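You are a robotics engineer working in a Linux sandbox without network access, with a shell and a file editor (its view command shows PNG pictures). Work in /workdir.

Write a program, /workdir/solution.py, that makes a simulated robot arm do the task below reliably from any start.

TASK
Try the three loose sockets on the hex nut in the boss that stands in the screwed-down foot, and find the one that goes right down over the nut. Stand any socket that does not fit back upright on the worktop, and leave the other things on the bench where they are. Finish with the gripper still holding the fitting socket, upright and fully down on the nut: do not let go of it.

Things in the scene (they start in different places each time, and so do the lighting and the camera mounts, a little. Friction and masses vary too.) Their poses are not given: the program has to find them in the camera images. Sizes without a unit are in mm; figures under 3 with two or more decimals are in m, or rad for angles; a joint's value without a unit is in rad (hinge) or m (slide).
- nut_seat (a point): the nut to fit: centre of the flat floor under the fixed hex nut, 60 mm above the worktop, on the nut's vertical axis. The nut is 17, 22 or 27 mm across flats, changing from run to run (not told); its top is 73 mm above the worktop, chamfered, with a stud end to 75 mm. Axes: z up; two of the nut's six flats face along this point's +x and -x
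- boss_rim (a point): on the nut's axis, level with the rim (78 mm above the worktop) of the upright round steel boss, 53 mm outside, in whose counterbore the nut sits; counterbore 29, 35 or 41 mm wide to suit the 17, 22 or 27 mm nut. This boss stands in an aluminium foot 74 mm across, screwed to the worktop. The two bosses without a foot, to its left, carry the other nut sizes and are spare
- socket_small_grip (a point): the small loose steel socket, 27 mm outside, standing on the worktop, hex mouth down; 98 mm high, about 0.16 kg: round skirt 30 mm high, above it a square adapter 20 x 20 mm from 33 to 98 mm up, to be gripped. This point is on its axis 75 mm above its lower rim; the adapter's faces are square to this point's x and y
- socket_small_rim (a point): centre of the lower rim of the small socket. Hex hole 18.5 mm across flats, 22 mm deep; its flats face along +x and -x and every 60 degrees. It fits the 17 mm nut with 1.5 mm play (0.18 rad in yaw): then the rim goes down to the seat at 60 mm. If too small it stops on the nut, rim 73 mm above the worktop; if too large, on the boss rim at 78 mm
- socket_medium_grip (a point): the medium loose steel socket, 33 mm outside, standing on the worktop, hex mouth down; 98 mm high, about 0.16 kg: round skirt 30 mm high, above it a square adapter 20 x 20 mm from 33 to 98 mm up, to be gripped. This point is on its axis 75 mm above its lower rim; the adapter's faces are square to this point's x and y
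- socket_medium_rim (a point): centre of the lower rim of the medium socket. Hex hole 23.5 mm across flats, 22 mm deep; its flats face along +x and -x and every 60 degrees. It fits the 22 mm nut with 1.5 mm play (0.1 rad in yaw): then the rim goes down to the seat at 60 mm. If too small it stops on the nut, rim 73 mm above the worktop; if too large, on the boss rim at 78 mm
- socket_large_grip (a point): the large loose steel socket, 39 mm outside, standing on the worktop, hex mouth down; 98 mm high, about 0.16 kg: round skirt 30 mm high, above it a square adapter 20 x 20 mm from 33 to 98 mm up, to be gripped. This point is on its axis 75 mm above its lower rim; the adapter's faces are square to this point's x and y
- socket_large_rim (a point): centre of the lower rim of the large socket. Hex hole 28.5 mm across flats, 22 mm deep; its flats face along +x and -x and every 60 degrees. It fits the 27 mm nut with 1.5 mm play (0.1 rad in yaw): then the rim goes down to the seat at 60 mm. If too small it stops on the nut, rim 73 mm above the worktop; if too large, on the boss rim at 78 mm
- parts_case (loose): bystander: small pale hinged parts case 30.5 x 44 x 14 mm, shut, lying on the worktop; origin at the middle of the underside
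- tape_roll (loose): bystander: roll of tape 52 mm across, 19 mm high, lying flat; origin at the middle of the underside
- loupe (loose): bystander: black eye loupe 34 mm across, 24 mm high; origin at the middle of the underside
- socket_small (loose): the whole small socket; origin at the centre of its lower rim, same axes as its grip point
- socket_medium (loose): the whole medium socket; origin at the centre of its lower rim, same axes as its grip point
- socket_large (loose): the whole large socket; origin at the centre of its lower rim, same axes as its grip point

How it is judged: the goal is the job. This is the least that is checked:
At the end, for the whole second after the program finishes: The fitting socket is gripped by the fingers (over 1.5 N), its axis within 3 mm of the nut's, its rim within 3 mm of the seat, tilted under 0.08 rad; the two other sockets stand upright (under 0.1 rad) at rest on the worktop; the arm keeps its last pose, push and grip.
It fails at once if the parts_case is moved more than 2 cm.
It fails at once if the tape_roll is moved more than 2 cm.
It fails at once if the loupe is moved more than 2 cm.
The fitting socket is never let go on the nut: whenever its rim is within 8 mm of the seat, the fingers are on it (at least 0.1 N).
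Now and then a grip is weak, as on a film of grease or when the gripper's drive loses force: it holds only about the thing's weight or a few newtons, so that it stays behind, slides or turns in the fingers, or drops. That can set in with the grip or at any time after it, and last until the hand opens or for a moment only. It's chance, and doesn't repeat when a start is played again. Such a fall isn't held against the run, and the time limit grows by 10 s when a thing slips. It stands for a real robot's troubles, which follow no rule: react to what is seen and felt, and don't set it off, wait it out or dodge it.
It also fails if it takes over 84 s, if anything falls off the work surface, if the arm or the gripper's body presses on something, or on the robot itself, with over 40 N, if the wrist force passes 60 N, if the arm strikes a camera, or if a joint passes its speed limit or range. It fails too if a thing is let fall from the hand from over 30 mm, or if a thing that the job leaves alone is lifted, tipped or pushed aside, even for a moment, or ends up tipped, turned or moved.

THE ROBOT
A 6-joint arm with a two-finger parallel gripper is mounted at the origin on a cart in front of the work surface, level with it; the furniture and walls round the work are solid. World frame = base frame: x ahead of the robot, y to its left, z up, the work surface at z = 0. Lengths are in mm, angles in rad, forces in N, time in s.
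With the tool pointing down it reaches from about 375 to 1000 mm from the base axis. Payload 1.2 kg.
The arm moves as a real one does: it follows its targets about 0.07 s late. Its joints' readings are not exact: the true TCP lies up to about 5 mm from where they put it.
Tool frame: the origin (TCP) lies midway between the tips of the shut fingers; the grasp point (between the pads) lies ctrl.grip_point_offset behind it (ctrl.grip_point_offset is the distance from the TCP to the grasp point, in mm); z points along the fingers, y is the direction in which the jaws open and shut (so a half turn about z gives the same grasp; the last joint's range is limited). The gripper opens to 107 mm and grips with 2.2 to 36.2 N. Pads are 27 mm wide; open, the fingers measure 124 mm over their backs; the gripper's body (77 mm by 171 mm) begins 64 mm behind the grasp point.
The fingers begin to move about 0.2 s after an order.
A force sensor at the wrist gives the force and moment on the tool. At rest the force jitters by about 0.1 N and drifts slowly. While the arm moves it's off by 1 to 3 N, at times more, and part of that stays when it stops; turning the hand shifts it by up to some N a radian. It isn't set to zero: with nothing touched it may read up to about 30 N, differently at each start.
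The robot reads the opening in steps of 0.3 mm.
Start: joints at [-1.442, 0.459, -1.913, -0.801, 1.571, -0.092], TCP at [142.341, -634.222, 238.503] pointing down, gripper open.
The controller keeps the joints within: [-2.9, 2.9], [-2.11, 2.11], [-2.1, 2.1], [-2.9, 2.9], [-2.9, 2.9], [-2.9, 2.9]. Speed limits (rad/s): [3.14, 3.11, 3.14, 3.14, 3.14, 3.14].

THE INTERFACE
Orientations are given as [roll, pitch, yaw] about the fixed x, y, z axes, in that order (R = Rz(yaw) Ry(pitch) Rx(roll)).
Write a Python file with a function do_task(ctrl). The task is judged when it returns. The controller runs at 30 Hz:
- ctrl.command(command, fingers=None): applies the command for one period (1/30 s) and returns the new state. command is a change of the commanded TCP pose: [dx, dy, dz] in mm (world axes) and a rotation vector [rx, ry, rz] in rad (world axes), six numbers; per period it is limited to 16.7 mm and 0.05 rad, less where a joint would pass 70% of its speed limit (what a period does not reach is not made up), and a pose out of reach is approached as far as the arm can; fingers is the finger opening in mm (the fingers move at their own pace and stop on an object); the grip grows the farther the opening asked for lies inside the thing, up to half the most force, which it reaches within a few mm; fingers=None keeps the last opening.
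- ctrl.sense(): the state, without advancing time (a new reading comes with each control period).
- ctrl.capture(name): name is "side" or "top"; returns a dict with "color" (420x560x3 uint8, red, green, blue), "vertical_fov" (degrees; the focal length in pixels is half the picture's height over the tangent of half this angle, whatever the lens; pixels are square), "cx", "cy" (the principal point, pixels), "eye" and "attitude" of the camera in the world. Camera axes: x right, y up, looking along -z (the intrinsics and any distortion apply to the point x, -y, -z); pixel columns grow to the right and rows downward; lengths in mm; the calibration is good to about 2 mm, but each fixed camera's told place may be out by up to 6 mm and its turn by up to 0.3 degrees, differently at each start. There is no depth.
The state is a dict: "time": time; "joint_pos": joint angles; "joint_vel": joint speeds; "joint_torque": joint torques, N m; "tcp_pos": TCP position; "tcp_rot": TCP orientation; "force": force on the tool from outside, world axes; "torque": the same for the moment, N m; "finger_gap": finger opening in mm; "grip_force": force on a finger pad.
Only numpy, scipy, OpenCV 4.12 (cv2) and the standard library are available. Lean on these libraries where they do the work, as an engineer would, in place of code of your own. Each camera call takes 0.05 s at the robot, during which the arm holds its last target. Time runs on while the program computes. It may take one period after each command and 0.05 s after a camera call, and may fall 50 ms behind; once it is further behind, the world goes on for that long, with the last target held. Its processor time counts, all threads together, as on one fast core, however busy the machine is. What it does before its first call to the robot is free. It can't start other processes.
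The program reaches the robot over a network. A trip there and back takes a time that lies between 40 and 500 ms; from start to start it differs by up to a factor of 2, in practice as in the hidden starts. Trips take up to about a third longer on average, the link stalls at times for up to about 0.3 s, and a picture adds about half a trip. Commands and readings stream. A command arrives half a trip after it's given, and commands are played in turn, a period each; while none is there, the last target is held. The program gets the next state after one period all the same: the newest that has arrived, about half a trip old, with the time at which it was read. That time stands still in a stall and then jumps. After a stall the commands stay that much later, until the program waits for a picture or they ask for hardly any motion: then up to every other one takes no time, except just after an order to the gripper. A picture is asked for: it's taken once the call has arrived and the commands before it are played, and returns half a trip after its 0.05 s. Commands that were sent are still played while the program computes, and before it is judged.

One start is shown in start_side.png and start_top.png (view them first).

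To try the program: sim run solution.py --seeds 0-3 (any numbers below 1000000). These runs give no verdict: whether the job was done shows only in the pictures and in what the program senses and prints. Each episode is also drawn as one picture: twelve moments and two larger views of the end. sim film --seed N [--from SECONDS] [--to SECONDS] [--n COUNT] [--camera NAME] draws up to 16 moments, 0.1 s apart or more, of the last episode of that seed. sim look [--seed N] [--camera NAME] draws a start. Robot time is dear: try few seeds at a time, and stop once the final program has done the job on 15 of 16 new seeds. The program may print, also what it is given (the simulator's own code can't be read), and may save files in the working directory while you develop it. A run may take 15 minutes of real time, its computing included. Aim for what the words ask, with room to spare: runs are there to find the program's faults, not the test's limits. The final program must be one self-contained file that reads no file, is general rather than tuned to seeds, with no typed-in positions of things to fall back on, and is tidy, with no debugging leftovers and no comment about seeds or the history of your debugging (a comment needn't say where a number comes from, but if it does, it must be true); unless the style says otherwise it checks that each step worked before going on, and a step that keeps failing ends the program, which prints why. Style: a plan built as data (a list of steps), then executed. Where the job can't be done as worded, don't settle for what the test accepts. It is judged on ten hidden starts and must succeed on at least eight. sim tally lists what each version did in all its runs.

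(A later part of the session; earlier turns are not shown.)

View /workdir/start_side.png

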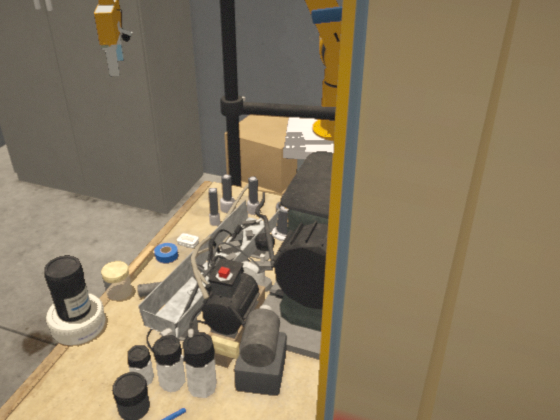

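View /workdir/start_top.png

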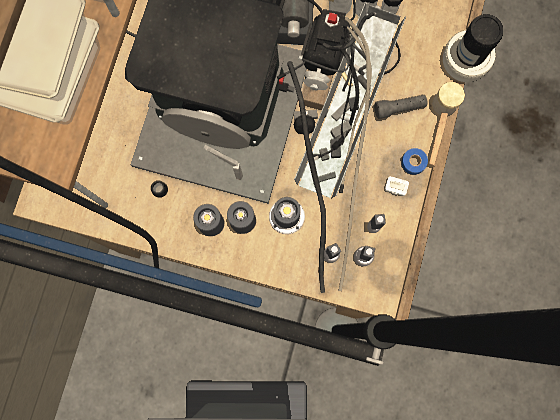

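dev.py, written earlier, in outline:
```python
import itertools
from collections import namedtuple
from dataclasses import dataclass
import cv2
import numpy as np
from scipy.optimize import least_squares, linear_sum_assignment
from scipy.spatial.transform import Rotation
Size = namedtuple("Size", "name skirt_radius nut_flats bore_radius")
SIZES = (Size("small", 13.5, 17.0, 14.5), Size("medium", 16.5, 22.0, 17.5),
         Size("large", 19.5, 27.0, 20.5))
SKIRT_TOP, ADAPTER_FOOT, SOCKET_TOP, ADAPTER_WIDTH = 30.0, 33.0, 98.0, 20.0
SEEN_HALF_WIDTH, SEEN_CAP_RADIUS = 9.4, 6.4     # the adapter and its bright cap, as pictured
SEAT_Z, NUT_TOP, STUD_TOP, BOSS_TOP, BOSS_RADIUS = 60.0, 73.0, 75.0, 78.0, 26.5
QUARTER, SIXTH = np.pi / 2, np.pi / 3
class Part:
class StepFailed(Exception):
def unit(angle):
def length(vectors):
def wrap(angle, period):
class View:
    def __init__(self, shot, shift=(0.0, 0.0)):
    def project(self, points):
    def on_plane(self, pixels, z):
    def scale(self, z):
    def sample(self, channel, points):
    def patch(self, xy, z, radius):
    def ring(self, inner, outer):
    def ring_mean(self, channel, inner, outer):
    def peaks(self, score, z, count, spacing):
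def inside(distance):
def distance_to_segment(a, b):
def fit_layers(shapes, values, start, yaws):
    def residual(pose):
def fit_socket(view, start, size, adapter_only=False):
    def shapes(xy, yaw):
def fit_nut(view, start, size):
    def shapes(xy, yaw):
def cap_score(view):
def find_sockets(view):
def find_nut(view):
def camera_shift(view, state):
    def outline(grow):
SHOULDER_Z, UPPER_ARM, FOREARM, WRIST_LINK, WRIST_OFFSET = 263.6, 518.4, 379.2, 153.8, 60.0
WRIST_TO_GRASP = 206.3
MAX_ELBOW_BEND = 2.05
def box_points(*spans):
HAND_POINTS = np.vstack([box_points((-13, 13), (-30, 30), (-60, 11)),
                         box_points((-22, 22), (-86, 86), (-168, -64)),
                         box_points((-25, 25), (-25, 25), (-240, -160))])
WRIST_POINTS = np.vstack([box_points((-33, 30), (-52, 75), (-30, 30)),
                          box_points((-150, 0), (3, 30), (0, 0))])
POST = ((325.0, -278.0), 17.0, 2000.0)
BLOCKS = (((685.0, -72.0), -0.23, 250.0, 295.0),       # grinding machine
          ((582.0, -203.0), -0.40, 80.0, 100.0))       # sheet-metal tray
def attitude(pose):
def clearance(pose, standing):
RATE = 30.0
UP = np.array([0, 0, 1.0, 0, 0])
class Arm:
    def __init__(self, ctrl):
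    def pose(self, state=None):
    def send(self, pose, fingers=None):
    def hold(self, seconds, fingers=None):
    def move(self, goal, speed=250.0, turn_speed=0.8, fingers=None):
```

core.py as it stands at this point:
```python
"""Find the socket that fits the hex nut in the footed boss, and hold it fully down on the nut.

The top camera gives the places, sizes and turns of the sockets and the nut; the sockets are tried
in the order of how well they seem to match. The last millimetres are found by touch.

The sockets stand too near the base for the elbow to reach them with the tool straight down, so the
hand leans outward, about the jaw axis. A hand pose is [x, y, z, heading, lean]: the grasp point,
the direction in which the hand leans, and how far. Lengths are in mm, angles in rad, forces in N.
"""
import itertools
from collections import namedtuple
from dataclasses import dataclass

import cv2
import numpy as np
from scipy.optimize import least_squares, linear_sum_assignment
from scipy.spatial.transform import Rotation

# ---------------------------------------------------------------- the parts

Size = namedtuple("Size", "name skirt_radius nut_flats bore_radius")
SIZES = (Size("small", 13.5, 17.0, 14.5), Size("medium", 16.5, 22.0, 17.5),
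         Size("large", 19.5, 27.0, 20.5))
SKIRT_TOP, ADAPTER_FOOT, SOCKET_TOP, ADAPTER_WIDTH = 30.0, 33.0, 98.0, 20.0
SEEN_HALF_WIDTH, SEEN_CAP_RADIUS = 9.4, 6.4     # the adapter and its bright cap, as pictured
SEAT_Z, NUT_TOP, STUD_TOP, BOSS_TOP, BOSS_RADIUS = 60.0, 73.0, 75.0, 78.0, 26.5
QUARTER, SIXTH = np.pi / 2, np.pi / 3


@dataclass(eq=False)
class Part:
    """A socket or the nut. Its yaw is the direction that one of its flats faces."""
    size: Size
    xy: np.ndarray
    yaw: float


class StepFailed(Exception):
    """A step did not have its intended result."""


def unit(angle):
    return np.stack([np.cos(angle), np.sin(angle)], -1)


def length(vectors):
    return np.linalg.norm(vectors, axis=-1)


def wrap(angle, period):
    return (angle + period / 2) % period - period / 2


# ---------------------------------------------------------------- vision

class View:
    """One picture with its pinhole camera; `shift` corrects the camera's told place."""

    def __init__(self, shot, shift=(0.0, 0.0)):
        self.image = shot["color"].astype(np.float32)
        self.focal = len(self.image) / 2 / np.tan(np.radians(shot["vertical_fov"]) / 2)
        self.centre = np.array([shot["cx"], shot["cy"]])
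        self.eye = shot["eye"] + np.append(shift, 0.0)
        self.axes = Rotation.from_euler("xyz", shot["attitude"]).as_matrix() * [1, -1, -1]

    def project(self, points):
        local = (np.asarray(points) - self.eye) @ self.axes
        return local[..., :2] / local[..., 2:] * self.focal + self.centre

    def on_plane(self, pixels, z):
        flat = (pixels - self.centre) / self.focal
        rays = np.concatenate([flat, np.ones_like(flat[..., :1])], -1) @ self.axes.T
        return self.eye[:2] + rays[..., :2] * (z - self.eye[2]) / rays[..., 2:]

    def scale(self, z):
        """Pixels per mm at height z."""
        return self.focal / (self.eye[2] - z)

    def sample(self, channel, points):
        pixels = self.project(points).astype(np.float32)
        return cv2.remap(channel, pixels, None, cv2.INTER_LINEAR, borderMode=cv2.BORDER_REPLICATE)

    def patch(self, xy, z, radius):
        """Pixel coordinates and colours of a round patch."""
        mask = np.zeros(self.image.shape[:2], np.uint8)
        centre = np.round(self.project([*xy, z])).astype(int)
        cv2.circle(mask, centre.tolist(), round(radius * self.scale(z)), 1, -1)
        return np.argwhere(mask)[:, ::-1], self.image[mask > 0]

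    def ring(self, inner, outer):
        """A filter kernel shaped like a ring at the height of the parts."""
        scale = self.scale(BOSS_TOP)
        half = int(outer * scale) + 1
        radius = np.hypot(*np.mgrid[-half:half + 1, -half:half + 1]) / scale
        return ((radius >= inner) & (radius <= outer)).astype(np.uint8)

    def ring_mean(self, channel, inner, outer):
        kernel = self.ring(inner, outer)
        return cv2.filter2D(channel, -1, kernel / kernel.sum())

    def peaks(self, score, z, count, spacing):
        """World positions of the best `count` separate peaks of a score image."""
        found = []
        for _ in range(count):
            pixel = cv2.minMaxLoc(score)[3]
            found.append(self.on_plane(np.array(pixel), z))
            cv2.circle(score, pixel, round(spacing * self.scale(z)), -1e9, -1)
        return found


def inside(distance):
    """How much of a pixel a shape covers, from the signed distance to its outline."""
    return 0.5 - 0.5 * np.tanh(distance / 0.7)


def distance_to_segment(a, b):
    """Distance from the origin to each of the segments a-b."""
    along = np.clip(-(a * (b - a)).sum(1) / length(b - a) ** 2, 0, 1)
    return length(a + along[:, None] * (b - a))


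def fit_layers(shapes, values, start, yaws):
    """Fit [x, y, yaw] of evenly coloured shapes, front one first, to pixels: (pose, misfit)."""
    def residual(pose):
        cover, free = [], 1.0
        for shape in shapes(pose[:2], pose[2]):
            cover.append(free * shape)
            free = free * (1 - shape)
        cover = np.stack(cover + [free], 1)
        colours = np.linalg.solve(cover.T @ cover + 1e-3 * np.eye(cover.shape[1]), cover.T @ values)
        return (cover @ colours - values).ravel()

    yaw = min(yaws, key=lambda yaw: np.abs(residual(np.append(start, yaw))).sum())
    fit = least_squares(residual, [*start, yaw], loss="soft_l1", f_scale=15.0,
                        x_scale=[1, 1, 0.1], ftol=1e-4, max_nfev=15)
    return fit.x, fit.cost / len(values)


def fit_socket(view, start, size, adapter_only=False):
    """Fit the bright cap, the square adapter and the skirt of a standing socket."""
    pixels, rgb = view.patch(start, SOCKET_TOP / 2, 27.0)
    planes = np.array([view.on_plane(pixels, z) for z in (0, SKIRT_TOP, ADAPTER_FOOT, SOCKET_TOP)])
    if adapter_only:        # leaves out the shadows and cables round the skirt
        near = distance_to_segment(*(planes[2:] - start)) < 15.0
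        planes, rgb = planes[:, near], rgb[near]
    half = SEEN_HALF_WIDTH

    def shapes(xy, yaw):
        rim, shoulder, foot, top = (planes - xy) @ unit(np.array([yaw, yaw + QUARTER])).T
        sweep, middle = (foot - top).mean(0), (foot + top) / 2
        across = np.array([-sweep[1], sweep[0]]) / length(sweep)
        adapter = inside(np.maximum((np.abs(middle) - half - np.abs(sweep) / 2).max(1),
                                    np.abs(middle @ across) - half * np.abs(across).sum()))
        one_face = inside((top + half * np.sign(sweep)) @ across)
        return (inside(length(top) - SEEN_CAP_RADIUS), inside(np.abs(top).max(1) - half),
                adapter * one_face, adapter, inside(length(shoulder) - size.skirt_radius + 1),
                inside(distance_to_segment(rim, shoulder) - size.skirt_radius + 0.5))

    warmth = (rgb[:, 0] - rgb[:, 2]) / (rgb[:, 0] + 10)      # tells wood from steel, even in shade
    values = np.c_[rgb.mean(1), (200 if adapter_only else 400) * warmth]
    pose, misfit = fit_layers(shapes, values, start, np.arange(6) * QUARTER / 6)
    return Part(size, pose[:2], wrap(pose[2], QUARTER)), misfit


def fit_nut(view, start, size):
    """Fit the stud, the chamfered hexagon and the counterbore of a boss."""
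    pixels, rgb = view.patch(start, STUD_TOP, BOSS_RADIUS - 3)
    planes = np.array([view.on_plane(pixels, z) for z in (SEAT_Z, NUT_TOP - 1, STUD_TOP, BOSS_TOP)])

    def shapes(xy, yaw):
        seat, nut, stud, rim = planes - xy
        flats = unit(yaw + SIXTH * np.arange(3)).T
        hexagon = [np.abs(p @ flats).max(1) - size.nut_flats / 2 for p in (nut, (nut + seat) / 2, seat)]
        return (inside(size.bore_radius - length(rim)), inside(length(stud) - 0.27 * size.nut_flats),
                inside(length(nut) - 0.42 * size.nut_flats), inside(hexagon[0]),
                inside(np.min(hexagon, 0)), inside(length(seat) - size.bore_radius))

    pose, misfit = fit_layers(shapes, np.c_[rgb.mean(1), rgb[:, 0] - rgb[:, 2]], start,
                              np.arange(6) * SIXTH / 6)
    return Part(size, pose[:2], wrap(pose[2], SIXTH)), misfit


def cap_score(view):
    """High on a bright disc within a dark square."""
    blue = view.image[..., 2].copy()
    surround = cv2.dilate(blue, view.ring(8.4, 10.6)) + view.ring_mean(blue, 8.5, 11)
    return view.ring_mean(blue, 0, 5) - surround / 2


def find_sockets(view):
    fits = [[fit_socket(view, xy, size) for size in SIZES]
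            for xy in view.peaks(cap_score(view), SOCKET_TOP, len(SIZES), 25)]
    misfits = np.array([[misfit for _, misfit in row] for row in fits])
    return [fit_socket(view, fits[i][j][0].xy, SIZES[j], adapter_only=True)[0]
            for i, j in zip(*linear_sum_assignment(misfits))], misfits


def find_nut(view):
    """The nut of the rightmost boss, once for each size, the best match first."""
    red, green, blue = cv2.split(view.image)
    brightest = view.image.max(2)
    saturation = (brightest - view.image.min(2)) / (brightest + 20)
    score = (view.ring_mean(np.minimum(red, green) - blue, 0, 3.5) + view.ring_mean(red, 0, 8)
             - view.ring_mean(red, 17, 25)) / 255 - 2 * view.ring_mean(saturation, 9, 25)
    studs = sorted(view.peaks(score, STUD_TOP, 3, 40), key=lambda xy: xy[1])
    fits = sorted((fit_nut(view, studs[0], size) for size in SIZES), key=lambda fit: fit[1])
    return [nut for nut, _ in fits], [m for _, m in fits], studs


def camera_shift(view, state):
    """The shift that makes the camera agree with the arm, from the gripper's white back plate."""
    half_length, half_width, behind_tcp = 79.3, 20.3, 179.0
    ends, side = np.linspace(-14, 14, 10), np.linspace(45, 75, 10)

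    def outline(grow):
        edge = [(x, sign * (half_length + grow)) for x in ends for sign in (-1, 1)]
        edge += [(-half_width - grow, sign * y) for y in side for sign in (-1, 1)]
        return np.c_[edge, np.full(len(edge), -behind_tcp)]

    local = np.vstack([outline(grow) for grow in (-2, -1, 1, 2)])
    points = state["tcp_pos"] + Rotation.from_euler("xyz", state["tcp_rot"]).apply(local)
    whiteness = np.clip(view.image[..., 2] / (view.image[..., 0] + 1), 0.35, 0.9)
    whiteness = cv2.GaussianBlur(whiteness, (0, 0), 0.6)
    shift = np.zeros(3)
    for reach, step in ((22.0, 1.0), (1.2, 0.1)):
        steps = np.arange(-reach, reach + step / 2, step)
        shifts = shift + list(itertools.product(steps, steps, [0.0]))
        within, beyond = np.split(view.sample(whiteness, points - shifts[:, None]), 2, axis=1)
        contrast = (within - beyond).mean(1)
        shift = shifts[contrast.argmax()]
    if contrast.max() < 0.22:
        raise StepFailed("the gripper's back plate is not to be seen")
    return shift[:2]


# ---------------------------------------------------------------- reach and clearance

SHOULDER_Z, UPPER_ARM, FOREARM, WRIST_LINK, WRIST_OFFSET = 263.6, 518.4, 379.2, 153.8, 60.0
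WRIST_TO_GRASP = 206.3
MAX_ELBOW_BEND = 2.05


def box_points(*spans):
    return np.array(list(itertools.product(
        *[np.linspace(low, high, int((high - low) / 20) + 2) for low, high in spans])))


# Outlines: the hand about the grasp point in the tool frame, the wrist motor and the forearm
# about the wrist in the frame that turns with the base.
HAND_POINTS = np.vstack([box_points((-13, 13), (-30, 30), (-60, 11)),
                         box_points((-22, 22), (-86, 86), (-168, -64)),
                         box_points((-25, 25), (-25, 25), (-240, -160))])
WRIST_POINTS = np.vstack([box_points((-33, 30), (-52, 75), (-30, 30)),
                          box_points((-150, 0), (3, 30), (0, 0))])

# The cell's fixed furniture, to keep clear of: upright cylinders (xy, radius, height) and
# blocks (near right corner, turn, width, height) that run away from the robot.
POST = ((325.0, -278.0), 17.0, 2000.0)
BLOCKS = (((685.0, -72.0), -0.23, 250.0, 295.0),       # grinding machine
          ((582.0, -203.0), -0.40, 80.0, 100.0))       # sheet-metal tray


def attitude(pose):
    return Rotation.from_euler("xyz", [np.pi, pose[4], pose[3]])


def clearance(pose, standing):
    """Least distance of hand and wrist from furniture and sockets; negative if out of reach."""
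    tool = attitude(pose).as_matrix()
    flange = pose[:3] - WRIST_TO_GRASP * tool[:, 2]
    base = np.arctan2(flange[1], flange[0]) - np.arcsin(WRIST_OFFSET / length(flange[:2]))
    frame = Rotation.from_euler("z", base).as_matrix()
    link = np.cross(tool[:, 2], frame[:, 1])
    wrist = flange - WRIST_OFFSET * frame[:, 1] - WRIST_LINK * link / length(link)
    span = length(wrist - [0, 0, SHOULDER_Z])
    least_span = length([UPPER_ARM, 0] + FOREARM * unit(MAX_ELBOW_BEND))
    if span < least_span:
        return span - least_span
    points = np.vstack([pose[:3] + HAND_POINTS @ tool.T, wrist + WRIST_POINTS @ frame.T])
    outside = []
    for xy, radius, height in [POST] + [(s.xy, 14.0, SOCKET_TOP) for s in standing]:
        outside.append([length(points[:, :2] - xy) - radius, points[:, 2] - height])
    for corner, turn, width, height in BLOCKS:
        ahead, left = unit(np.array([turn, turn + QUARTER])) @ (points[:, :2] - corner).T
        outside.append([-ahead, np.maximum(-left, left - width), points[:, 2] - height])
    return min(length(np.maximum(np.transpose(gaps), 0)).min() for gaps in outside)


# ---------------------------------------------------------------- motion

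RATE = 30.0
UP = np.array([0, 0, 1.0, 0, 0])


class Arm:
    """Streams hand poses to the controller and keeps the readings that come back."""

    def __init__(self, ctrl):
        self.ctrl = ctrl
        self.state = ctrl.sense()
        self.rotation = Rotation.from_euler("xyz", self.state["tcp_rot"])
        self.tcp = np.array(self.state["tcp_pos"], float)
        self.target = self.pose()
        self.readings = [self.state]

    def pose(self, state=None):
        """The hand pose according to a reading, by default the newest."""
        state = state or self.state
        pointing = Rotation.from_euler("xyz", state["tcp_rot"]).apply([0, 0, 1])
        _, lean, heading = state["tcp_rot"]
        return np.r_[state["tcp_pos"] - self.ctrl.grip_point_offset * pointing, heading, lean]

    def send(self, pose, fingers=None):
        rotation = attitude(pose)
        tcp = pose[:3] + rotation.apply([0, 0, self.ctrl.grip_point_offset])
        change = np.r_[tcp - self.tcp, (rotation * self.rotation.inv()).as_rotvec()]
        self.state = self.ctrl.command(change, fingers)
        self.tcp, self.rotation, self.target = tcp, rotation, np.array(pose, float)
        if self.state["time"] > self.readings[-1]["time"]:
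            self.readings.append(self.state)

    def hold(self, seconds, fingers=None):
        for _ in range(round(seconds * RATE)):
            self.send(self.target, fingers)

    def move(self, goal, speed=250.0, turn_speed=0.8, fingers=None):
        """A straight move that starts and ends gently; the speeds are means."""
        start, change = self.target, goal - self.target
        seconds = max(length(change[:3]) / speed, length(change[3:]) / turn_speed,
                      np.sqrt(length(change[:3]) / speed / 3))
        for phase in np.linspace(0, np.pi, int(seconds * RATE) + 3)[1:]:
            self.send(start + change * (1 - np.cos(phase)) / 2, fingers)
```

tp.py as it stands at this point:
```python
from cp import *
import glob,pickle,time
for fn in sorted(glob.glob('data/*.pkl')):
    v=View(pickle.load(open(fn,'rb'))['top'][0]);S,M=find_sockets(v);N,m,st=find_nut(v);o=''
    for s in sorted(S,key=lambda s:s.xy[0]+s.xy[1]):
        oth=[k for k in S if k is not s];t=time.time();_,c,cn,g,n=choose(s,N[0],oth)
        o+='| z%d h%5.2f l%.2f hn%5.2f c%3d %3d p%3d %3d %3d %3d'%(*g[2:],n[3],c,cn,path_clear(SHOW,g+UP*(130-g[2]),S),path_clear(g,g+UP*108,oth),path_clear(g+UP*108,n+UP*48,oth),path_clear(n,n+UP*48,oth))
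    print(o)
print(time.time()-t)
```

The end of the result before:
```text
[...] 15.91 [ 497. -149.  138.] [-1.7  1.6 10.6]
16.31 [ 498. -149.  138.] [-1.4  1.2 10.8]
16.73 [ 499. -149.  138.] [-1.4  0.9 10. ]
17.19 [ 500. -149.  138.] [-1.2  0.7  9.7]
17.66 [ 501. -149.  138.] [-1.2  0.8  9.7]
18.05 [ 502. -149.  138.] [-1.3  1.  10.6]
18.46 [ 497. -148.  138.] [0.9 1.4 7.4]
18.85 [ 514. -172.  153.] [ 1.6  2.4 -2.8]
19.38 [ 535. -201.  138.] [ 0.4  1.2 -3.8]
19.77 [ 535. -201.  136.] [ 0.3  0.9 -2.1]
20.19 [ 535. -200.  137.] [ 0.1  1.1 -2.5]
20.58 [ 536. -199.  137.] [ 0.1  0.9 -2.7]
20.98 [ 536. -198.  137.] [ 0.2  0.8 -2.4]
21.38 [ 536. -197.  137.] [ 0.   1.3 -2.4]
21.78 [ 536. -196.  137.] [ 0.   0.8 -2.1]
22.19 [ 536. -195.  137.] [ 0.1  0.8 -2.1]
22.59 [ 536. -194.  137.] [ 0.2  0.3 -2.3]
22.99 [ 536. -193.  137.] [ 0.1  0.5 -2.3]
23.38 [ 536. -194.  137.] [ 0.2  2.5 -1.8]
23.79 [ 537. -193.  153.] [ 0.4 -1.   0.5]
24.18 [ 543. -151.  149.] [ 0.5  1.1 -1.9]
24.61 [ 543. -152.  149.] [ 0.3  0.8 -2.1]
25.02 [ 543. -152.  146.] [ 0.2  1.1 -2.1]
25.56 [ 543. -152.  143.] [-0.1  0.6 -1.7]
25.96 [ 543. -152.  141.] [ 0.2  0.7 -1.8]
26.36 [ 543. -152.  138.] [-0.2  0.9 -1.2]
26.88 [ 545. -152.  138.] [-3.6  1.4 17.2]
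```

```bash
cd /workdir; python3 - <<'E'
s=open('core.py').read()
head=s[:s.index("def cap_score")]
shift=s[s.index("def camera_shift"):s.index("# ---------------------------------------------------------------- reach")]
head=head.replace("from collections import namedtuple","from collections import Counter, deque, namedtuple")
head=head.replace('''    """A step did not have its intended result."""
''','''    """A step did not have its intended result."""


class Slipped(StepFailed):
    """The socket has moved in the fingers, or has left them."""


class NoFit(StepFailed):
    """The socket does not go down over the nut."""
''')
rest='''def find_sockets(view):
    """The three standing sockets, told apart by their skirts."""
    blue = view.image[..., 2].copy()
    surround = cv2.dilate(blue, view.ring(8.4, 10.6)) + view.ring_mean(blue, 8.5, 11)
    score = view.ring_mean(blue, 0, 5) - surround / 2       # a bright cap on a dark square
    fits = [[fit_socket(view, xy, size) for size in SIZES]
            for xy in view.peaks(score, SOCKET_TOP, len(SIZES), 25)]
    places, sizes = linear_sum_assignment([[misfit for _, misfit in row] for row in fits])
    fits = [fit_socket(view, fits[i][j][0].xy, SIZES[j], adapter_only=True)
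            for i, j in zip(places, sizes)]
    if max(misfit for _, misfit in fits) > MAX_SOCKET_MISFIT:
        raise StepFailed("three standing sockets are not to be seen")
    return {socket.size: socket for socket, _ in fits}


def find_nut(view):
    """The nut in the rightmost of the three bosses, once for each size, the best match first."""
    red, green, blue = cv2.split(view.image)
    brightest = view.image.max(2)
    saturation = (brightest - view.image.min(2)) / (brightest + 20)
    score = (view.ring_mean(np.minimum(red, green) - blue, 0, 3.5) + view.ring_mean(red, 0, 8)
             - view.ring_mean(red, 17, 25)) / 255 - 2 * view.ring_mean(saturation, 9, 25)
    stud = min(view.peaks(score, STUD_TOP, 3, 40), key=lambda xy: xy[1])
    fits = sorted((fit_nut(view, stud, size) for size in SIZES), key=lambda fit: fit[1])
    return [nut for nut, _ in fits]


'''+shift+'''# ---------------------------------------------------------------- reach and clearance

SHOULDER_Z, UPPER_ARM, FOREARM, WRIST_LINK, WRIST_OFFSET = 263.6, 518.4, 379.2, 153.8, 60.0
FLANGE_TO_GRASP = 206.3
MAX_ELBOW_BEND = 2.06
CARRY_Z = 92.0              # height of the carried socket's rim
HOVER_Z = 128.0             # height of the grasp point above a socket
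LEAST_CLEARANCE, AMPLE_CLEARANCE = 3.0, 18.0


def box_points(*spans):
    return np.array(list(itertools.product(
        *[np.linspace(low, high, int((high - low) / 20) + 2) for low, high in spans])))


# Outlines: the hand about the grasp point in the tool frame; the two motors about their joints and
# the forearm's section in the frame that turns with the base.
HAND = np.vstack([box_points((-13, 13), (-30, 30), (-60, 11)),
                  box_points((-22, 22), (-86, 86), (-168, -64)),
                  box_points((-25, 25), (-25, 25), (-240, -170))])
WRIST_MOTOR = box_points((-33, 30), (-52, 75), (-30, 30))
ELBOW_MOTOR = box_points((-45, 45), (0, 150), (-50, -45))
FOREARM_SECTION = box_points((-28, 28), (3, 31), (-5, 5))

# The cell's fixed furniture, to keep clear of: an upright post, and blocks that run from their
# near right corner away from the robot and to the left.
Column = namedtuple("Column", "xy radius top")
Block = namedtuple("Block", "corner turn depth width bottom top")
POST = Column((325.0, -278.0), 17.0, 2000.0)
BLOCKS = (Block((685.0, -72.0), -0.23, 300.0, 250.0, 0.0, 295.0),      # grinding machine
          Block((582.0, -203.0), -0.40, 400.0, 80.0, 0.0, 100.0),      # sheet-metal tray
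          Block((344.0, -78.0), -0.25, 46.0, 400.0, 425.0, 540.0))     # overhead bar


def polar(azimuth, radius, z, heading, lean):
    return np.r_[radius * unit(azimuth), z, heading, lean]


def at_height(pose, z):
    return np.r_[pose[:2], z, pose[3:]]


# Up and in until the hand passes inside the post, then out through the gap between post and bar.
WAY_TO_GATE = (polar(-1.35, 500, 490, -1.35, 0), polar(-1.35, 300, 570, -1.35, 0),
               polar(-0.38, 300, 570, -0.38, 0))
WAY_TO_BENCH = (polar(-0.36, 545, 560, -0.36, 0), polar(-0.36, 570, 200, -0.4, 0.4))


def attitude(pose):
    return Rotation.from_euler("xyz", [np.pi, pose[4], pose[3]])


def arm_outline(pose):
    """Points on the hand and the arm, or None if the elbow cannot bend far enough."""
    tool = attitude(pose).as_matrix()
    flange = pose[:3] - FLANGE_TO_GRASP * tool[:, 2]
    base = np.arctan2(flange[1], flange[0]) - np.arcsin(WRIST_OFFSET / length(flange[:2]))
    frame = Rotation.from_euler("z", base).as_matrix()
    link = np.cross(tool[:, 2], frame[:, 1])
    wrist = (flange - WRIST_LINK * link / length(link)) @ frame - [0, WRIST_OFFSET, 0]
    span = length(wrist - [0, 0, SHOULDER_Z])
    if span < length([UPPER_ARM, 0] + FOREARM * unit(MAX_ELBOW_BEND)):
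        return None
    rise = (np.arctan2(wrist[2] - SHOULDER_Z, wrist[0])
            + np.arccos((UPPER_ARM ** 2 + span ** 2 - FOREARM ** 2) / (2 * UPPER_ARM * span)))
    elbow = np.array([UPPER_ARM * np.cos(rise), 0, SHOULDER_Z + UPPER_ARM * np.sin(rise)])
    forearm = (np.linspace(wrist, elbow, 14)[:, None] + FOREARM_SECTION).reshape(-1, 3)
    links = np.vstack([wrist + WRIST_MOTOR, forearm, elbow + ELBOW_MOTOR])
    return np.vstack([pose[:3] + HAND @ tool.T, links @ frame.T])


def clearance(pose, standing, load=np.empty((0, 3))):
    """Least distance from the furniture and the standing sockets; `load` is carried points."""
    points = arm_outline(pose)
    if points is None:
        return -np.inf
    points = np.vstack([points, pose[:3] + load])
    xy, z = points[:, :2], points[:, 2]
    gaps = [[length(xy - column.xy) - column.radius, z - column.top]
            for column in [POST] + [Column(s.xy, 14.0, SOCKET_TOP) for s in standing]]
    for block in BLOCKS:
        ahead, left = unit(block.turn + np.array([0, QUARTER])) @ (xy - block.corner).T
        gaps.append([np.maximum(-ahead, ahead - block.depth), np.maximum(-left, left - block.width),
                     np.maximum(block.bottom - z, z - block.top)])
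    return min(np.sqrt((np.maximum(gap, 0) ** 2).sum(0).min()) for gap in gaps)


def path_clearance(poses, *surroundings):
    return min(clearance(pose, *surroundings)
               for a, b in zip(poses, poses[1:]) for pose in np.linspace(a, b, 6))


Route = namedtuple("Route", "pick carry seat")


def plan_route(socket, nut, others):
    """The grasp, the poses of the carry and the seated pose that leave the most room."""
    def merit(room, pick):
        return min(room, AMPLE_CLEARANCE) - 5 * pick[4] - 0.3 * pick[2]

    picks = [np.r_[socket.xy, z, heading, lean]
             for heading in socket.yaw + QUARTER * np.arange(-1, 2) if -1.2 < heading < 0.9
             for lean in np.arange(0.35, 0.96, 0.05) for z in (72.0, 78.0, 84.0, 88.0)]
    picks = sorted(((clearance(pick, others), pick) for pick in picks), key=lambda p: -merit(*p))
    best, best_merit = None, -np.inf
    for pick_room, pick in picks:
        if pick_room < LEAST_CLEARANCE or merit(pick_room, pick) <= best_merit:
            continue
        aligned = wrap(pick[3] + nut.yaw - socket.yaw + 0.7, SIXTH) - 0.7
        for heading in aligned + SIXTH * np.arange(-1, 2):
            seat = np.r_[nut.xy, pick[2] + SEAT_Z, heading, pick[4]]
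            checks = [at_height(pick, pick[2] + CARRY_Z), at_height(seat, pick[2] + CARRY_Z),
                      seat + TURN * 0.15, seat - TURN * 0.15]
            room = min([pick_room] + [clearance(pose, others) for pose in checks])
            score = merit(room, pick) - abs(heading - pick[3])
            if room >= LEAST_CLEARANCE and score > best_merit:
                best, best_merit = (pick, seat), score
    if best is None:
        raise StepFailed(f"there is no room to take the {socket.size.name} socket to the nut")

    pick, seat = best
    start, end = (at_height(pose, pick[2] + CARRY_Z) for pose in best)
    skirt = np.c_[socket.size.skirt_radius * unit(np.arange(12) * np.pi / 6),
                  np.full(12, -pick[2] - 15)]
    carries = [[start, 0.7 * start + 0.3 * end + [aside, 0, 0, 0, 0], end]
               for aside in (0, 10, -10, 20, -20, 30)]
    rooms = [min(path_clearance(carry, others, skirt), AMPLE_CLEARANCE) for carry in carries]
    if max(rooms) < LEAST_CLEARANCE:
        raise StepFailed(f"there is no room to carry the {socket.size.name} socket")
    return Route(pick, carries[np.argmax(rooms)], seat)


# ---------------------------------------------------------------- motion

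RATE = 30.0
UP, TURN = np.array([0, 0, 1.0, 0, 0]), np.array([0, 0, 0, 1.0, 0])
OPEN, SHUT = 42.0, 0.0


class Arm:
    """Streams hand poses to the controller and keeps the latest readings."""

    def __init__(self, ctrl):
        self.ctrl = ctrl
        self.state = ctrl.sense()
        self.readings = deque([self.state], maxlen=8)
        self.target = self.pose()
        self.rotation = Rotation.from_euler("xyz", self.state["tcp_rot"])
        self.tcp = np.array(self.state["tcp_pos"], float)
        self.sag = np.zeros(5)          # target less reading, when nothing is touched
        self.tare = np.zeros(3)
        self.watch_grip = False

    def pose(self, state=None):
        """The hand pose according to a reading, by default the newest."""
        state = state or self.state
        pointing = Rotation.from_euler("xyz", state["tcp_rot"]).apply([0, 0, 1])
        _, lean, heading = state["tcp_rot"]
        return np.r_[state["tcp_pos"] - self.ctrl.grip_point_offset * pointing, heading, lean]

    def force(self, count=3):
        return np.mean([state["force"] for state in self.readings][-count:], 0) - self.tare

    def send(self, pose, fingers=None):
        rotation = attitude(pose)
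        tcp = pose[:3] + rotation.apply([0, 0, self.ctrl.grip_point_offset])
        change = np.r_[tcp - self.tcp, (rotation * self.rotation.inv()).as_rotvec()]
        self.state = self.ctrl.command(change, fingers)
        self.tcp, self.rotation, self.target = tcp, rotation, np.array(pose, float)
        if self.state["time"] > self.readings[-1]["time"]:
            self.readings.append(self.state)
        if self.watch_grip and self.state["finger_gap"] < ADAPTER_WIDTH - 3:
            self.watch_grip = False
            raise Slipped("the socket has left the fingers")

    def hold(self, seconds, fingers=None):
        for _ in range(round(seconds * RATE)):
            self.send(self.target, fingers)

    def move(self, *goals, speed=250.0, fingers=None):
        """Straight moves that start and end gently; `speed` is the mean."""
        for goal in goals:
            start, change = self.target, goal - self.target
            travel = length(change[:3]) / speed
            seconds = max(travel, np.sqrt(travel / 2), length(change[3:]) / 0.8)
            for phase in np.linspace(0, np.pi, int(seconds * RATE) + 3)[1:]:
                self.send(start + change * (1 - np.cos(phase)) / 2, fingers)

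    def is_still(self, tolerance=0.12):
        positions = [state["tcp_pos"] for state in self.readings]
        return np.ptp(positions, axis=0).max() < tolerance

    def settle(self):
        """Wait in free air for the arm to arrive, then zero the force and note the sag."""
        self.hold(0.3)
        for _ in range(int(2 * RATE)):
            if self.is_still(0.25) and length((self.target - self.pose())[:3]) < 3.0:
                self.sag = self.target - self.pose()
                self.tare = self.tare + self.force(6)
                return
            self.send(self.target)
        raise StepFailed("the arm does not reach its target")

    def press(self, lead, pose=None):
        """One period of pushing down, with the target `lead` below the last reading.

        The arm is a spring of about 8 N/mm, so this bounds the force however late readings come.
        """
        pose = self.target if pose is None else pose
        z = self.pose()[2] + self.sag[2] - lead
        self.send(at_height(pose, max(z, self.target[2] - 0.5)))

    def fingers_to(self, opening):
        """Open or shut, and wait until the fingers have moved and stopped."""
        self.hold(0.5, opening)
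        for _ in range(int(2 * RATE)):
            gaps = [state["finger_gap"] for state in self.readings]
            if np.ptp(gaps[-4:]) < 0.5 and (self.state["grip_force"] > 0.5 > opening
                                             or abs(gaps[-1] - opening) < 2):
                return
            self.send(self.target)


# ---------------------------------------------------------------- the steps

class Job:
    """What is known so far, and the steps that act on it."""

    def __init__(self, ctrl):
        self.ctrl, self.arm = ctrl, Arm(ctrl)
        self.shot = self.shift = self.sockets = self.nut = self.route = None
        self.untried = []       # socket sizes, the likeliest first
        self.floor = None       # height of the grasp point with the held socket on the worktop

    @property
    def socket(self):
        return self.sockets[self.untried[0]]

    @property
    def others(self):
        return [socket for socket in self.sockets.values() if socket is not self.socket]

    def rim_height(self):
        return self.arm.pose()[2] - self.floor

    def photograph(self):
        self.shot = self.ctrl.capture("top")

    def go_to_gate(self):
        self.arm.move(*WAY_TO_GATE, speed=280.0, fingers=OPEN)

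    def go_to_bench(self):
        self.arm.move(*WAY_TO_BENCH)
        self.arm.settle()

    def register_camera(self):
        self.shift = camera_shift(View(self.ctrl.capture("top")), self.arm.state)

    def locate_nut(self):
        matches = find_nut(View(self.shot, self.shift))
        self.nut, self.untried = matches[0], [nut.size for nut in matches]

    def locate_sockets(self):
        self.sockets = find_sockets(View(self.shot, self.shift))

    def choose_route(self):
        self.route = plan_route(self.socket, self.nut, self.others)

    def reach_for_socket(self):
        arm, pick = self.arm, self.route.pick
        hover = at_height(pick, HOVER_Z)
        if path_clearance([arm.target, hover], self.sockets.values()) < LEAST_CLEARANCE:
            raise StepFailed("the way to the socket is not clear")
        arm.move(hover, fingers=OPEN)
        arm.move(pick, speed=70.0)
        arm.settle()
        arm.move(pick + arm.sag)
        arm.hold(0.1)

    def grip(self):
        """Shut the fingers, and push on the worktop to check that they hold."""
        arm = self.arm
        arm.fingers_to(SHUT)
        if abs(arm.state["finger_gap"] - ADAPTER_WIDTH) > 1.5:
            raise Slipped(f"the fingers shut to {arm.state['finger_gap']:.1f} mm")
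        arm.watch_grip = True
        start = arm.pose()[2]
        for _ in range(int(0.8 * RATE)):
            arm.press(1.3)
        self.floor = arm.pose()[2]
        log('grip',start-self.floor,arm.force())
        if start - self.floor > 1.2 or arm.force()[2] < 5.0:
            raise Slipped("the grip is too weak to push with")

    def carry(self):
        arm = self.arm
        arm.move(*self.route.carry, speed=160.0)
        arm.move(at_height(self.route.seat, self.floor + BOSS_TOP + 4), speed=80.0)
        arm.settle()
        arm.move(at_height(self.route.seat + arm.sag, arm.target[2]))

    def sink(self, lead=1.5):
        """Push down, giving way sideways, until the socket stops."""
        arm = self.arm
        for _ in range(int(12 * RATE)):
            side = arm.force()[:2]
            give = side * max(0, 1 - 1.5 / length(side)) * 0.25 / RATE
            arm.press(lead, arm.target + np.r_[give, 0, 0, 0])
            if self.rim_height() < SEAT_Z - 3:
                raise Slipped("the hand went on down past the seat")
            if arm.is_still() and arm.force()[2] > 4.0:
                log('sunk',self.rim_height(),arm.force(),(arm.pose()-self.route.seat)[[0,1,3]])
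                return
        raise StepFailed("the socket does not come to rest")

    def search(self, offsets, lead):
        """Run through offsets while pressing lightly; True once the socket starts to sink."""
        arm = self.arm
        centre, level = arm.target.copy(), self.rim_height()
        for offset in offsets:
            arm.press(lead, centre + offset)
            if self.rim_height() < level - 0.7:
                arm.send(at_height(arm.pose() + arm.sag, arm.target[2]))
                log('found',offset)
                return True
        return False

    def enter_counterbore(self):
        self.sink()
        if self.rim_height() > BOSS_TOP + 2.5:
            raise Slipped("the socket hangs lower than it was gripped")
        if self.rim_height() > BOSS_TOP - 1.5:
            if not self.search(spiral(), 1.0):
                raise NoFit("it stops on the boss rim")
            self.sink()

    def turn_onto_nut(self):
        if self.rim_height() > SEAT_Z + 2:
            if not self.search(swings([-0.15, 0.15, -0.6, 0.6]), 1.0):
                raise NoFit("it stops on the nut")
            self.sink()

    def confirm_seated(self):
        if abs(self.rim_height() - SEAT_Z) > 2:
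            raise StepFailed("not seated")
        self.arm.hold(0.5)


def spiral(pitch=1.0, radius=3.5, speed=4.0):
    """Sideways offsets, one for each period, at an even speed."""
    distance = np.arange(0, np.pi * radius ** 2 / pitch, speed / RATE)
    reach = np.sqrt(distance * pitch / np.pi)
    return np.c_[reach[:, None] * unit(2 * np.pi * reach / pitch), np.zeros((len(reach), 3))]


def swings(angles, speed=0.25):
    """Offsets of the heading, one for each period, that swing to each angle in turn."""
    legs = [np.linspace(a, b, int(abs(b - a) / speed * RATE) + 1)
            for a, b in zip([0.0] + angles, angles)]
    return np.outer(np.concatenate(legs), TURN)


def do_task(ctrl):
    job = Job(ctrl)
    for n in "photograph go_to_gate go_to_bench register_camera locate_nut locate_sockets choose_route reach_for_socket grip carry enter_counterbore turn_onto_nut confirm_seated".split():
        getattr(job,n)()
        if n=='choose_route': log(job.untried[0].name,job.route.pick,job.route.seat[3],job.nut.xy)
'''
head=head.replace("QUARTER, SIXTH = np.pi / 2, np.pi / 3\n","QUARTER, SIXTH = np.pi / 2, np.pi / 3\nMAX_SOCKET_MISFIT = 1e9\n")
open('main.py','w').write(head+rest)
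E
cat > harness.py <<'E'

import pickle as _p, os as _o
np.set_printoptions(precision=2,suppress=True,linewidth=200)
_L=[];_I=[];_M=[]
def log(*a):
    print('%.1f'%(_L[-1]['time'] if _L else 0),*[round(float(x),2) if isinstance(x,float) else x for x in a])
class _C:
    def __init__(s,c): s.c=c; s.grip_point_offset=c.grip_point_offset
    def sense(s): return s.c.sense()
    def command(s,*a): r=s.c.command(*a);_L.append(r);_M.append(a);return r
    def capture(s,n): r=s.c.capture(n);_I.append((n,_L[-1] if _L else None,r));return r
_do=do_task
def do_task(ctrl):
    try: _do(_C(ctrl))
    except StepFailed as e: log('FAILED',repr(e))
    finally:
        _o.makedirs('logs',exist_ok=True);n='logs/%d.pkl'%(_I[0][2]['eye'].sum()*100);_p.dump((_L,_I,_M),open(n,'wb'));print(n)
E
cat main.py harness.py > dev.py; cat > tp.py <<'E'
from dev import *
import glob,pickle,time
for fn in sorted(glob.glob('data/*.pkl')):
    v=View(pickle.load(open(fn,'rb'))['top'][0]);S=find_sockets(v);N=find_nut(v);o='';t=time.time()
    for s in sorted(S.values(),key=lambda s:s.xy[1]):
        oth=[k for k in S.values() if k is not s]
        try: r=plan_route(s,N[0],oth)
        except StepFailed as e: o+='| '+str(e);continue
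        g,n=r.pick,r.seat
        o+='| z%d h%5.2f l%.2f hn%5.2f c%3d %3d p%3d %3d'%(*g[2:],n[3],clearance(g,oth),clearance(n,oth),path_clearance([WAY_TO_BENCH[1],at_height(g,HOVER_Z)],S.values()),path_clearance([g,*r.carry,n],oth))
    print(o,'%.2f'%((time.time()-t)/3))
print([round(clearance(p,[])) for p in np.linspace(*WAY_TO_BENCH,8)],[clearance(p,[]).__round__(0) for p in np.linspace(WAY_TO_GATE[2],WAY_TO_BENCH[0],8)])
E
OMP_NUM_THREADS=1 python3 tp.py
```

```text
| z72 h-0.54 l0.65 hn-0.37 c 23  28 p 13  23| z78 h 0.11 l0.45 hn-0.37 c 13  23 p 14  13| z72 h 0.21 l0.65 hn-0.37 c 20  28 p 13  20 0.08
| z72 h-0.46 l0.35 hn-0.29 c 27  17 p 15  17| z72 h-0.21 l0.45 hn-0.29 c 15  18 p 14  15| z72 h-0.19 l0.45 hn-0.29 c 19  18 p 14  18 0.16
| z72 h 0.59 l0.50 hn-0.98 c 17  34 p 14  17| z84 h 0.27 l0.60 hn-0.98 c 12  41 p 13  12| z72 h-0.28 l0.50 hn-0.98 c 18  34 p 14  18 0.08
| z72 h-0.53 l0.60 hn-1.14 c 30  39 p 13  30| z72 h-0.59 l0.50 hn-1.14 c 11  30 p 14  11| z72 h 0.46 l0.75 hn-0.09 c 11  16 p 10  10 0.07
| z88 h-0.19 l0.80 hn-1.37 c 17  42 p 13  17| z78 h 0.27 l0.55 hn-0.32 c  9  15 p 13   9| z88 h-0.01 l0.80 hn-1.37 c 18  42 p 13  18 0.13
| z72 h 0.07 l0.55 hn-1.26 c 19  35 p 13  19| z78 h 0.21 l0.55 hn-1.26 c  8  38 p 13   8| z72 h 0.45 l0.65 hn-1.26 c 10  36 p 13  10 0.13
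| z78 h 0.07 l0.60 hn-1.29 c 20  41 p 13  20| z78 h-0.41 l0.60 hn-1.29 c 13  41 p 13  13| z78 h 0.01 l0.60 hn-1.29 c 17  41 p 13  17 0.10
| z72 h-0.42 l0.50 hn-1.22 c 33  32 p 14  32| z72 h 0.16 l0.50 hn-1.22 c  6  32 p 14   6| z72 h 0.32 l0.70 hn-0.18 c  5  11 p 13   5 0.07
| z72 h-1.05 l0.35 hn-0.82 c 15  23 p 14  15| z84 h 0.35 l0.60 hn-0.30 c  9   1 p 13   1| z72 h 0.34 l0.70 hn-1.35 c 10  38 p 13  10 0.08
| z72 h-0.57 l0.40 hn-1.00 c 26  33 p 14  26| z78 h 0.48 l0.65 hn-1.00 c  3  38 p 13   3| z84 h-0.60 l0.55 hn-1.00 c 17  41 p 13  17 0.07
| z72 h-0.43 l0.80 hn-0.27 c 18  20 p 13  18| z72 h-0.38 l0.45 hn-0.27 c 13  16 p 13  13| z84 h 0.09 l0.80 hn-0.27 c 14  20 p 13  14 0.15
| z72 h-0.45 l0.85 hn-1.39 c  9  39 p 12   9| z88 h 0.13 l0.65 hn-0.34 c 14   9 p 13   9| z84 h-1.05 l0.65 hn-0.87 c 12  45 p 13  12 0.13
| z72 h 0.32 l0.60 hn-1.33 c 18  30 p 13  18| z72 h-0.46 l0.60 hn-1.33 c 14  30 p 13  14| z88 h-0.99 l0.65 hn-0.80 c 17  36 p 13  17 0.08
| z72 h 0.10 l0.50 hn-1.28 c 19  25 p 14  19| z72 h-0.16 l0.50 hn-1.28 c 11  25 p 14  11| z72 h 0.14 l0.55 hn-1.28 c 11  25 p 13  11 0.07
| z72 h 0.22 l0.75 hn-1.31 c 18  35 p 13  18| z88 h-0.45 l0.75 hn-1.31 c 17  44 p 13  17| z88 h-0.99 l0.65 hn-0.79 c 15  53 p 13  15 0.12
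| z72 h-0.53 l0.80 hn-1.35 c 17  41 p 13  17| z88 h-0.17 l0.75 hn-1.35 c 12  37 p 13  12| z72 h 0.31 l0.75 hn-1.35 c 11  37 p 13  11 0.13
| z72 h 0.50 l0.55 hn-1.07 c  9  45 p 13   9| z72 h-0.57 l0.55 hn-1.07 c 11  45 p 13  11| z72 h 0.14 l0.60 hn-1.07 c 14  49 p 13  14 0.08
| z72 h-0.40 l0.50 hn-1.24 c 24  28 p 14  24| z78 h 0.53 l0.70 hn-0.20 c  3  16 p 13   3| z72 h-0.19 l0.50 hn-1.24 c 19  28 p 14  19 0.07
| z84 h-0.13 l0.65 hn-0.32 c 21   7 p 13   6| z84 h 0.21 l0.65 hn-0.32 c 12   7 p 13   6| z84 h-0.56 l0.90 hn-1.36 c 13  44 p 12  13 0.18
| z72 h 0.50 l0.75 hn-1.36 c 15  32 p 13  15| z88 h 0.15 l0.60 hn-1.36 c 14  30 p 13  14| z72 h-0.55 l0.65 hn-1.36 c  8  31 p 13   8 0.14
| z72 h-0.25 l0.50 hn-1.32 c 18  22 p 14  18| z78 h 0.41 l0.65 hn-1.32 c  7  27 p 13   7| z72 h 0.23 l0.60 hn-1.32 c 11  22 p 13  11 0.08
| z78 h-0.11 l0.60 hn-1.36 c 18  31 p 13  18| z78 h-0.07 l0.60 hn-1.36 c 16  31 p 13  16| z72 h-0.30 l0.65 hn-1.36 c 15  28 p 13  15 0.10
| z72 h-0.37 l0.45 hn-1.09 c 29  37 p 14  29| z78 h 0.10 l0.50 hn-1.09 c 11  40 p 14  11| z72 h-0.08 l0.50 hn-1.09 c 14  37 p 14  14 0.07
| z72 h-0.02 l0.50 hn-1.15 c 21  34 p 14  21| z72 h 0.22 l0.55 hn-1.15 c 15  37 p 13  15| z72 h 0.51 l0.70 hn-1.15 c 12  43 p 12  11 0.07
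[32, 33, 34, 35, 36, 41, 50, 57] [np.float64(47.0), np.float64(29.0), np.float64(28.0), np.float64(30.0), np.float64(42.0), np.float64(60.0), np.float64(39.0), np.float64(32.0)]
```

```bash
cd /workdir; sed -i 's/OPEN, SHUT = 42.0, 0.0/OPEN, SHUT = 34.0, 0.0/; s/box_points((-13, 13), (-30, 30), (-60, 11))/box_points((-13, 13), (-26, 26), (-60, 11))/; s/AMPLE_CLEARANCE = 3.0, 18.0/AMPLE_CLEARANCE = 3.0, 15.0/; s/- abs(heading - pick\[3\])/- 2 * abs(heading - pick[3])/; s/  seat + TURN \* 0.15, seat - TURN \* 0.15\]/  seat, seat + TURN * 0.15, seat - TURN * 0.15]/' main.py; cat main.py harness.py > dev.py; sim run dev.py --seeds 2-5
```

```text
seed 2: ran (21.24 s, 0.53 s of it while the program computed)
  peaks (forces smoothed over 0.04 s; joint_speed as a share of its limit): {'wrist_N': 12.4, 'joint_speed': 0.42}
  printed:
    6.6 large [ 529.32 -292.12   72.     -0.46    0.35] -0.29 [ 537.4  -149.63]
    11.1 grip 0.04 [-2.34  0.79  9.98]
    19.3 sunk 59.87 [-3.42  1.38 13.3 ] [ 1.   -0.03  0.  ]
    logs/159478.pkl
seed 3: ran (22.95 s, 0.54 s of it while the program computed)
  peaks (forces smoothed over 0.04 s; joint_speed as a share of its limit): {'wrist_N': 12.46, 'joint_speed': 0.42}
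  printed:
    6.7 large [ 536.57 -303.34   72.     -0.53    0.55] -1.14 [ 530.96 -154.09]
    11.6 grip 0.05 [-2.44  0.73  9.99]
    20.9 sunk 59.78 [-2.7   0.54 13.87] [1.46 0.01 0.  ]
    logs/160452.pkl
seed 4: ran (21.55 s, 0.5 s of it while the program computed)
  peaks (forces smoothed over 0.04 s; joint_speed as a share of its limit): {'wrist_N': 14.72, 'joint_speed': 0.42}
  printed:
    6.7 small [ 478.   -277.01   72.      0.27    0.5 ] -0.32 [ 557.49 -141.15]
    11.5 grip 0.07 [-2.29  2.01 10.86]
    19.6 sunk 60.52 [-3.8   3.85 13.46] [0.49 0.06 0.  ]
    logs/158416.pkl
seed 5: ran (21.83 s, 0.57 s of it while the program computed)
  peaks (forces smoothed over 0.04 s; joint_speed as a share of its limit): {'wrist_N': 12.76, 'joint_speed': 0.42}
  printed:
    6.6 medium [ 471.67 -271.43   78.      0.21    0.55] -1.26 [ 553.88 -127.98]
    11.3 grip 0.07 [-2.06  2.07 11.5 ]
    19.9 sunk 60.42 [-3.97 -0.36 13.42] [ 0.74 -0.17  0.  ]
    logs/158877.pkl
seed 2 drawn, picture: /workdir/pics/film_41_2.png
seed 3 drawn, picture: /workdir/pics/film_41_3.png
seed 4 drawn, picture: /workdir/pics/film_41_4.png
seed 5 drawn, picture: /workdir/pics/film_41_5.png
4 run
```

View /workdir/pics/film_41_5.png

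```bash
cd /workdir; sim run dev.py --seeds 6-13 | grep -v -E "drawn|printed"
```

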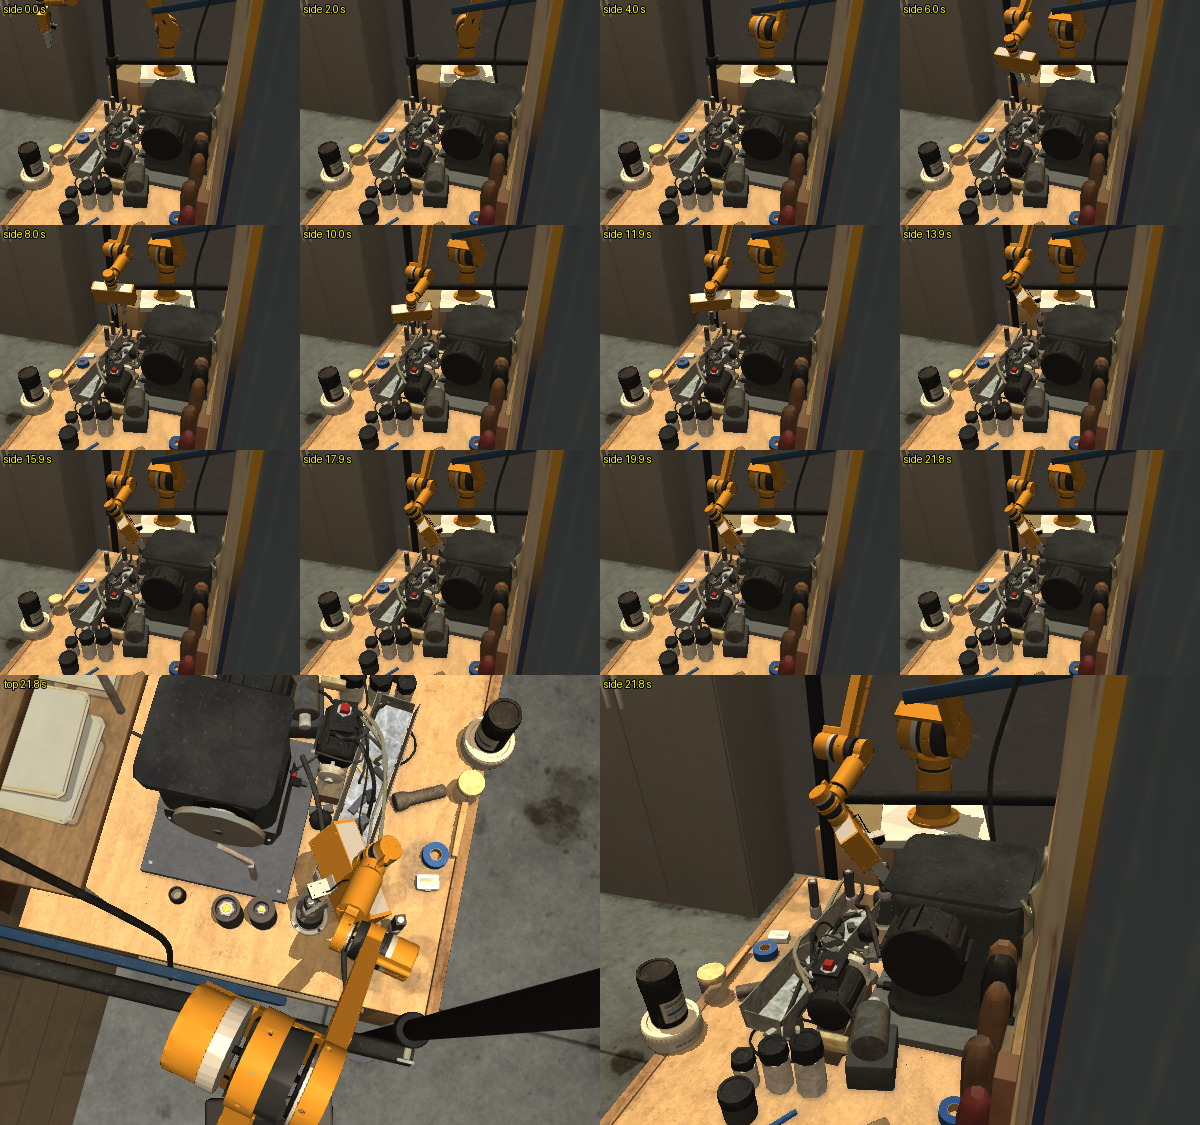

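```text
seed 6: ran (22.07 s, 0.38 s of it while the program computed)
  peaks (forces smoothed over 0.04 s; joint_speed as a share of its limit): {'wrist_N': 17.47, 'joint_speed': 0.42}
    6.9 large [ 523.7  -305.01   72.     -0.42    0.5 ] -1.22 [ 545.08 -149.22]
    11.5 grip 0.07 [-3.58  1.92 12.13]
    17.4 sunk 74.53 [-1.2   3.33  6.97] [0.42 0.08 0.  ]
    17.7 found [-0.   -0.   -0.   -0.04 -0.  ]
    20.5 sunk 63.58 [-5.14  1.21 16.01] [1.52 0.42 0.  ]
    20.5 FAILED StepFailed('not seated')
    logs/157873.pkl
seed 7: ran (22.5 s, 0.53 s of it while the program computed)
  peaks (forces smoothed over 0.04 s; joint_speed as a share of its limit): {'wrist_N': 14.94, 'joint_speed': 0.42}
    6.6 large [ 532.7  -306.05   72.      0.07    0.65] -1.29 [ 549.06 -123.35]
    10.9 grip 0.1 [-1.56  1.08  6.44]
    17.7 sunk 70.44 [-2.21 -2.44 10.24] [ 0.84 -0.4   0.  ]
    18.8 found [-0.   -0.   -0.   -0.07 -0.  ]
    20.6 sunk 59.82 [-7.71 -2.08 14.73] [ 0.16 -1.33 -0.12]
    logs/159413.pkl
seed 8: ran (23.15 s, 0.53 s of it while the program computed)
  peaks (forces smoothed over 0.04 s; joint_speed as a share of its limit): {'wrist_N': 16.57, 'joint_speed': 0.42}
    6.8 large [ 471.73 -212.85   72.      0.14    0.6 ] -1.07 [ 538.59 -119.13]
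    11.8 grip 0.07 [-2.14  0.75 11.97]
    21.1 sunk 60.42 [-4.15  1.9  15.94] [0.61 0.18 0.  ]
    logs/158595.pkl
seed 9: ran (23.26 s, 0.55 s of it while the program computed)
  peaks (forces smoothed over 0.04 s; joint_speed as a share of its limit): {'wrist_N': 15.14, 'joint_speed': 0.42}
    6.7 large [ 526.66 -295.39   72.      0.1     0.55] -1.28 [ 557.76 -129.77]
    11.6 grip 0.06 [-2.32  0.95  9.48]
    21.2 sunk 60.14 [-0.98 -0.52  5.62] [ 0.38 -0.    0.  ]
    logs/157883.pkl
seed 10: ran (25.57 s, 0.44 s of it while the program computed)
  peaks (forces smoothed over 0.04 s; joint_speed as a share of its limit): {'wrist_N': 13.36, 'joint_speed': 0.42}
    6.8 large [ 474.09 -208.94   72.      0.23    0.6 ] -1.32 [ 557.96 -153.53]
    11.6 grip 0.09 [-2.37  1.21 12.6 ]
    23.6 sunk 60.56 [-1.56 -0.18  7.86] [ 0.73 -0.24  0.  ]
    logs/160142.pkl
seed 11: ran (24.59 s, 0.59 s of it while the program computed)
  peaks (forces smoothed over 0.04 s; joint_speed as a share of its limit): {'wrist_N': 15.75, 'joint_speed': 0.42}
    6.7 medium [ 472.53 -208.69   72.      0.09    0.55] -0.27 [ 532.29 -141.74]
    11.5 grip 0.14 [-3.07  2.36 14.95]
    22.6 sunk 59.47 [-0.64  0.21  9.54] [ 0.72  0.43 -0.  ]
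    logs/155954.pkl
seed 12: ran (26.02 s, 0.57 s of it while the program computed)
  peaks (forces smoothed over 0.04 s; joint_speed as a share of its limit): {'wrist_N': 10.81, 'joint_speed': 0.43}
    6.8 small [ 479.19 -275.76   84.      0.21    0.65] -0.32 [ 538.15 -120.81]
    11.4 grip 0.09 [-1.89  1.52 10.42]
    24.0 sunk 60.47 [-1.29  0.69  6.96] [ 0.52 -0.12  0.  ]
    logs/158857.pkl
seed 13: ran (22.03 s, 0.56 s of it while the program computed)
  peaks (forces smoothed over 0.04 s; joint_speed as a share of its limit): {'wrist_N': 12.59, 'joint_speed': 0.42}
    6.5 small [ 537.67 -298.16   72.      0.32    0.6 ] -1.33 [ 555.98 -125.17]
    11.1 grip 0.05 [-0.98  0.82  6.23]
    20.1 sunk 60.1 [-5.28 -2.02 12.54] [ 0.55 -0.3   0.  ]
    logs/157846.pkl
8 run
```

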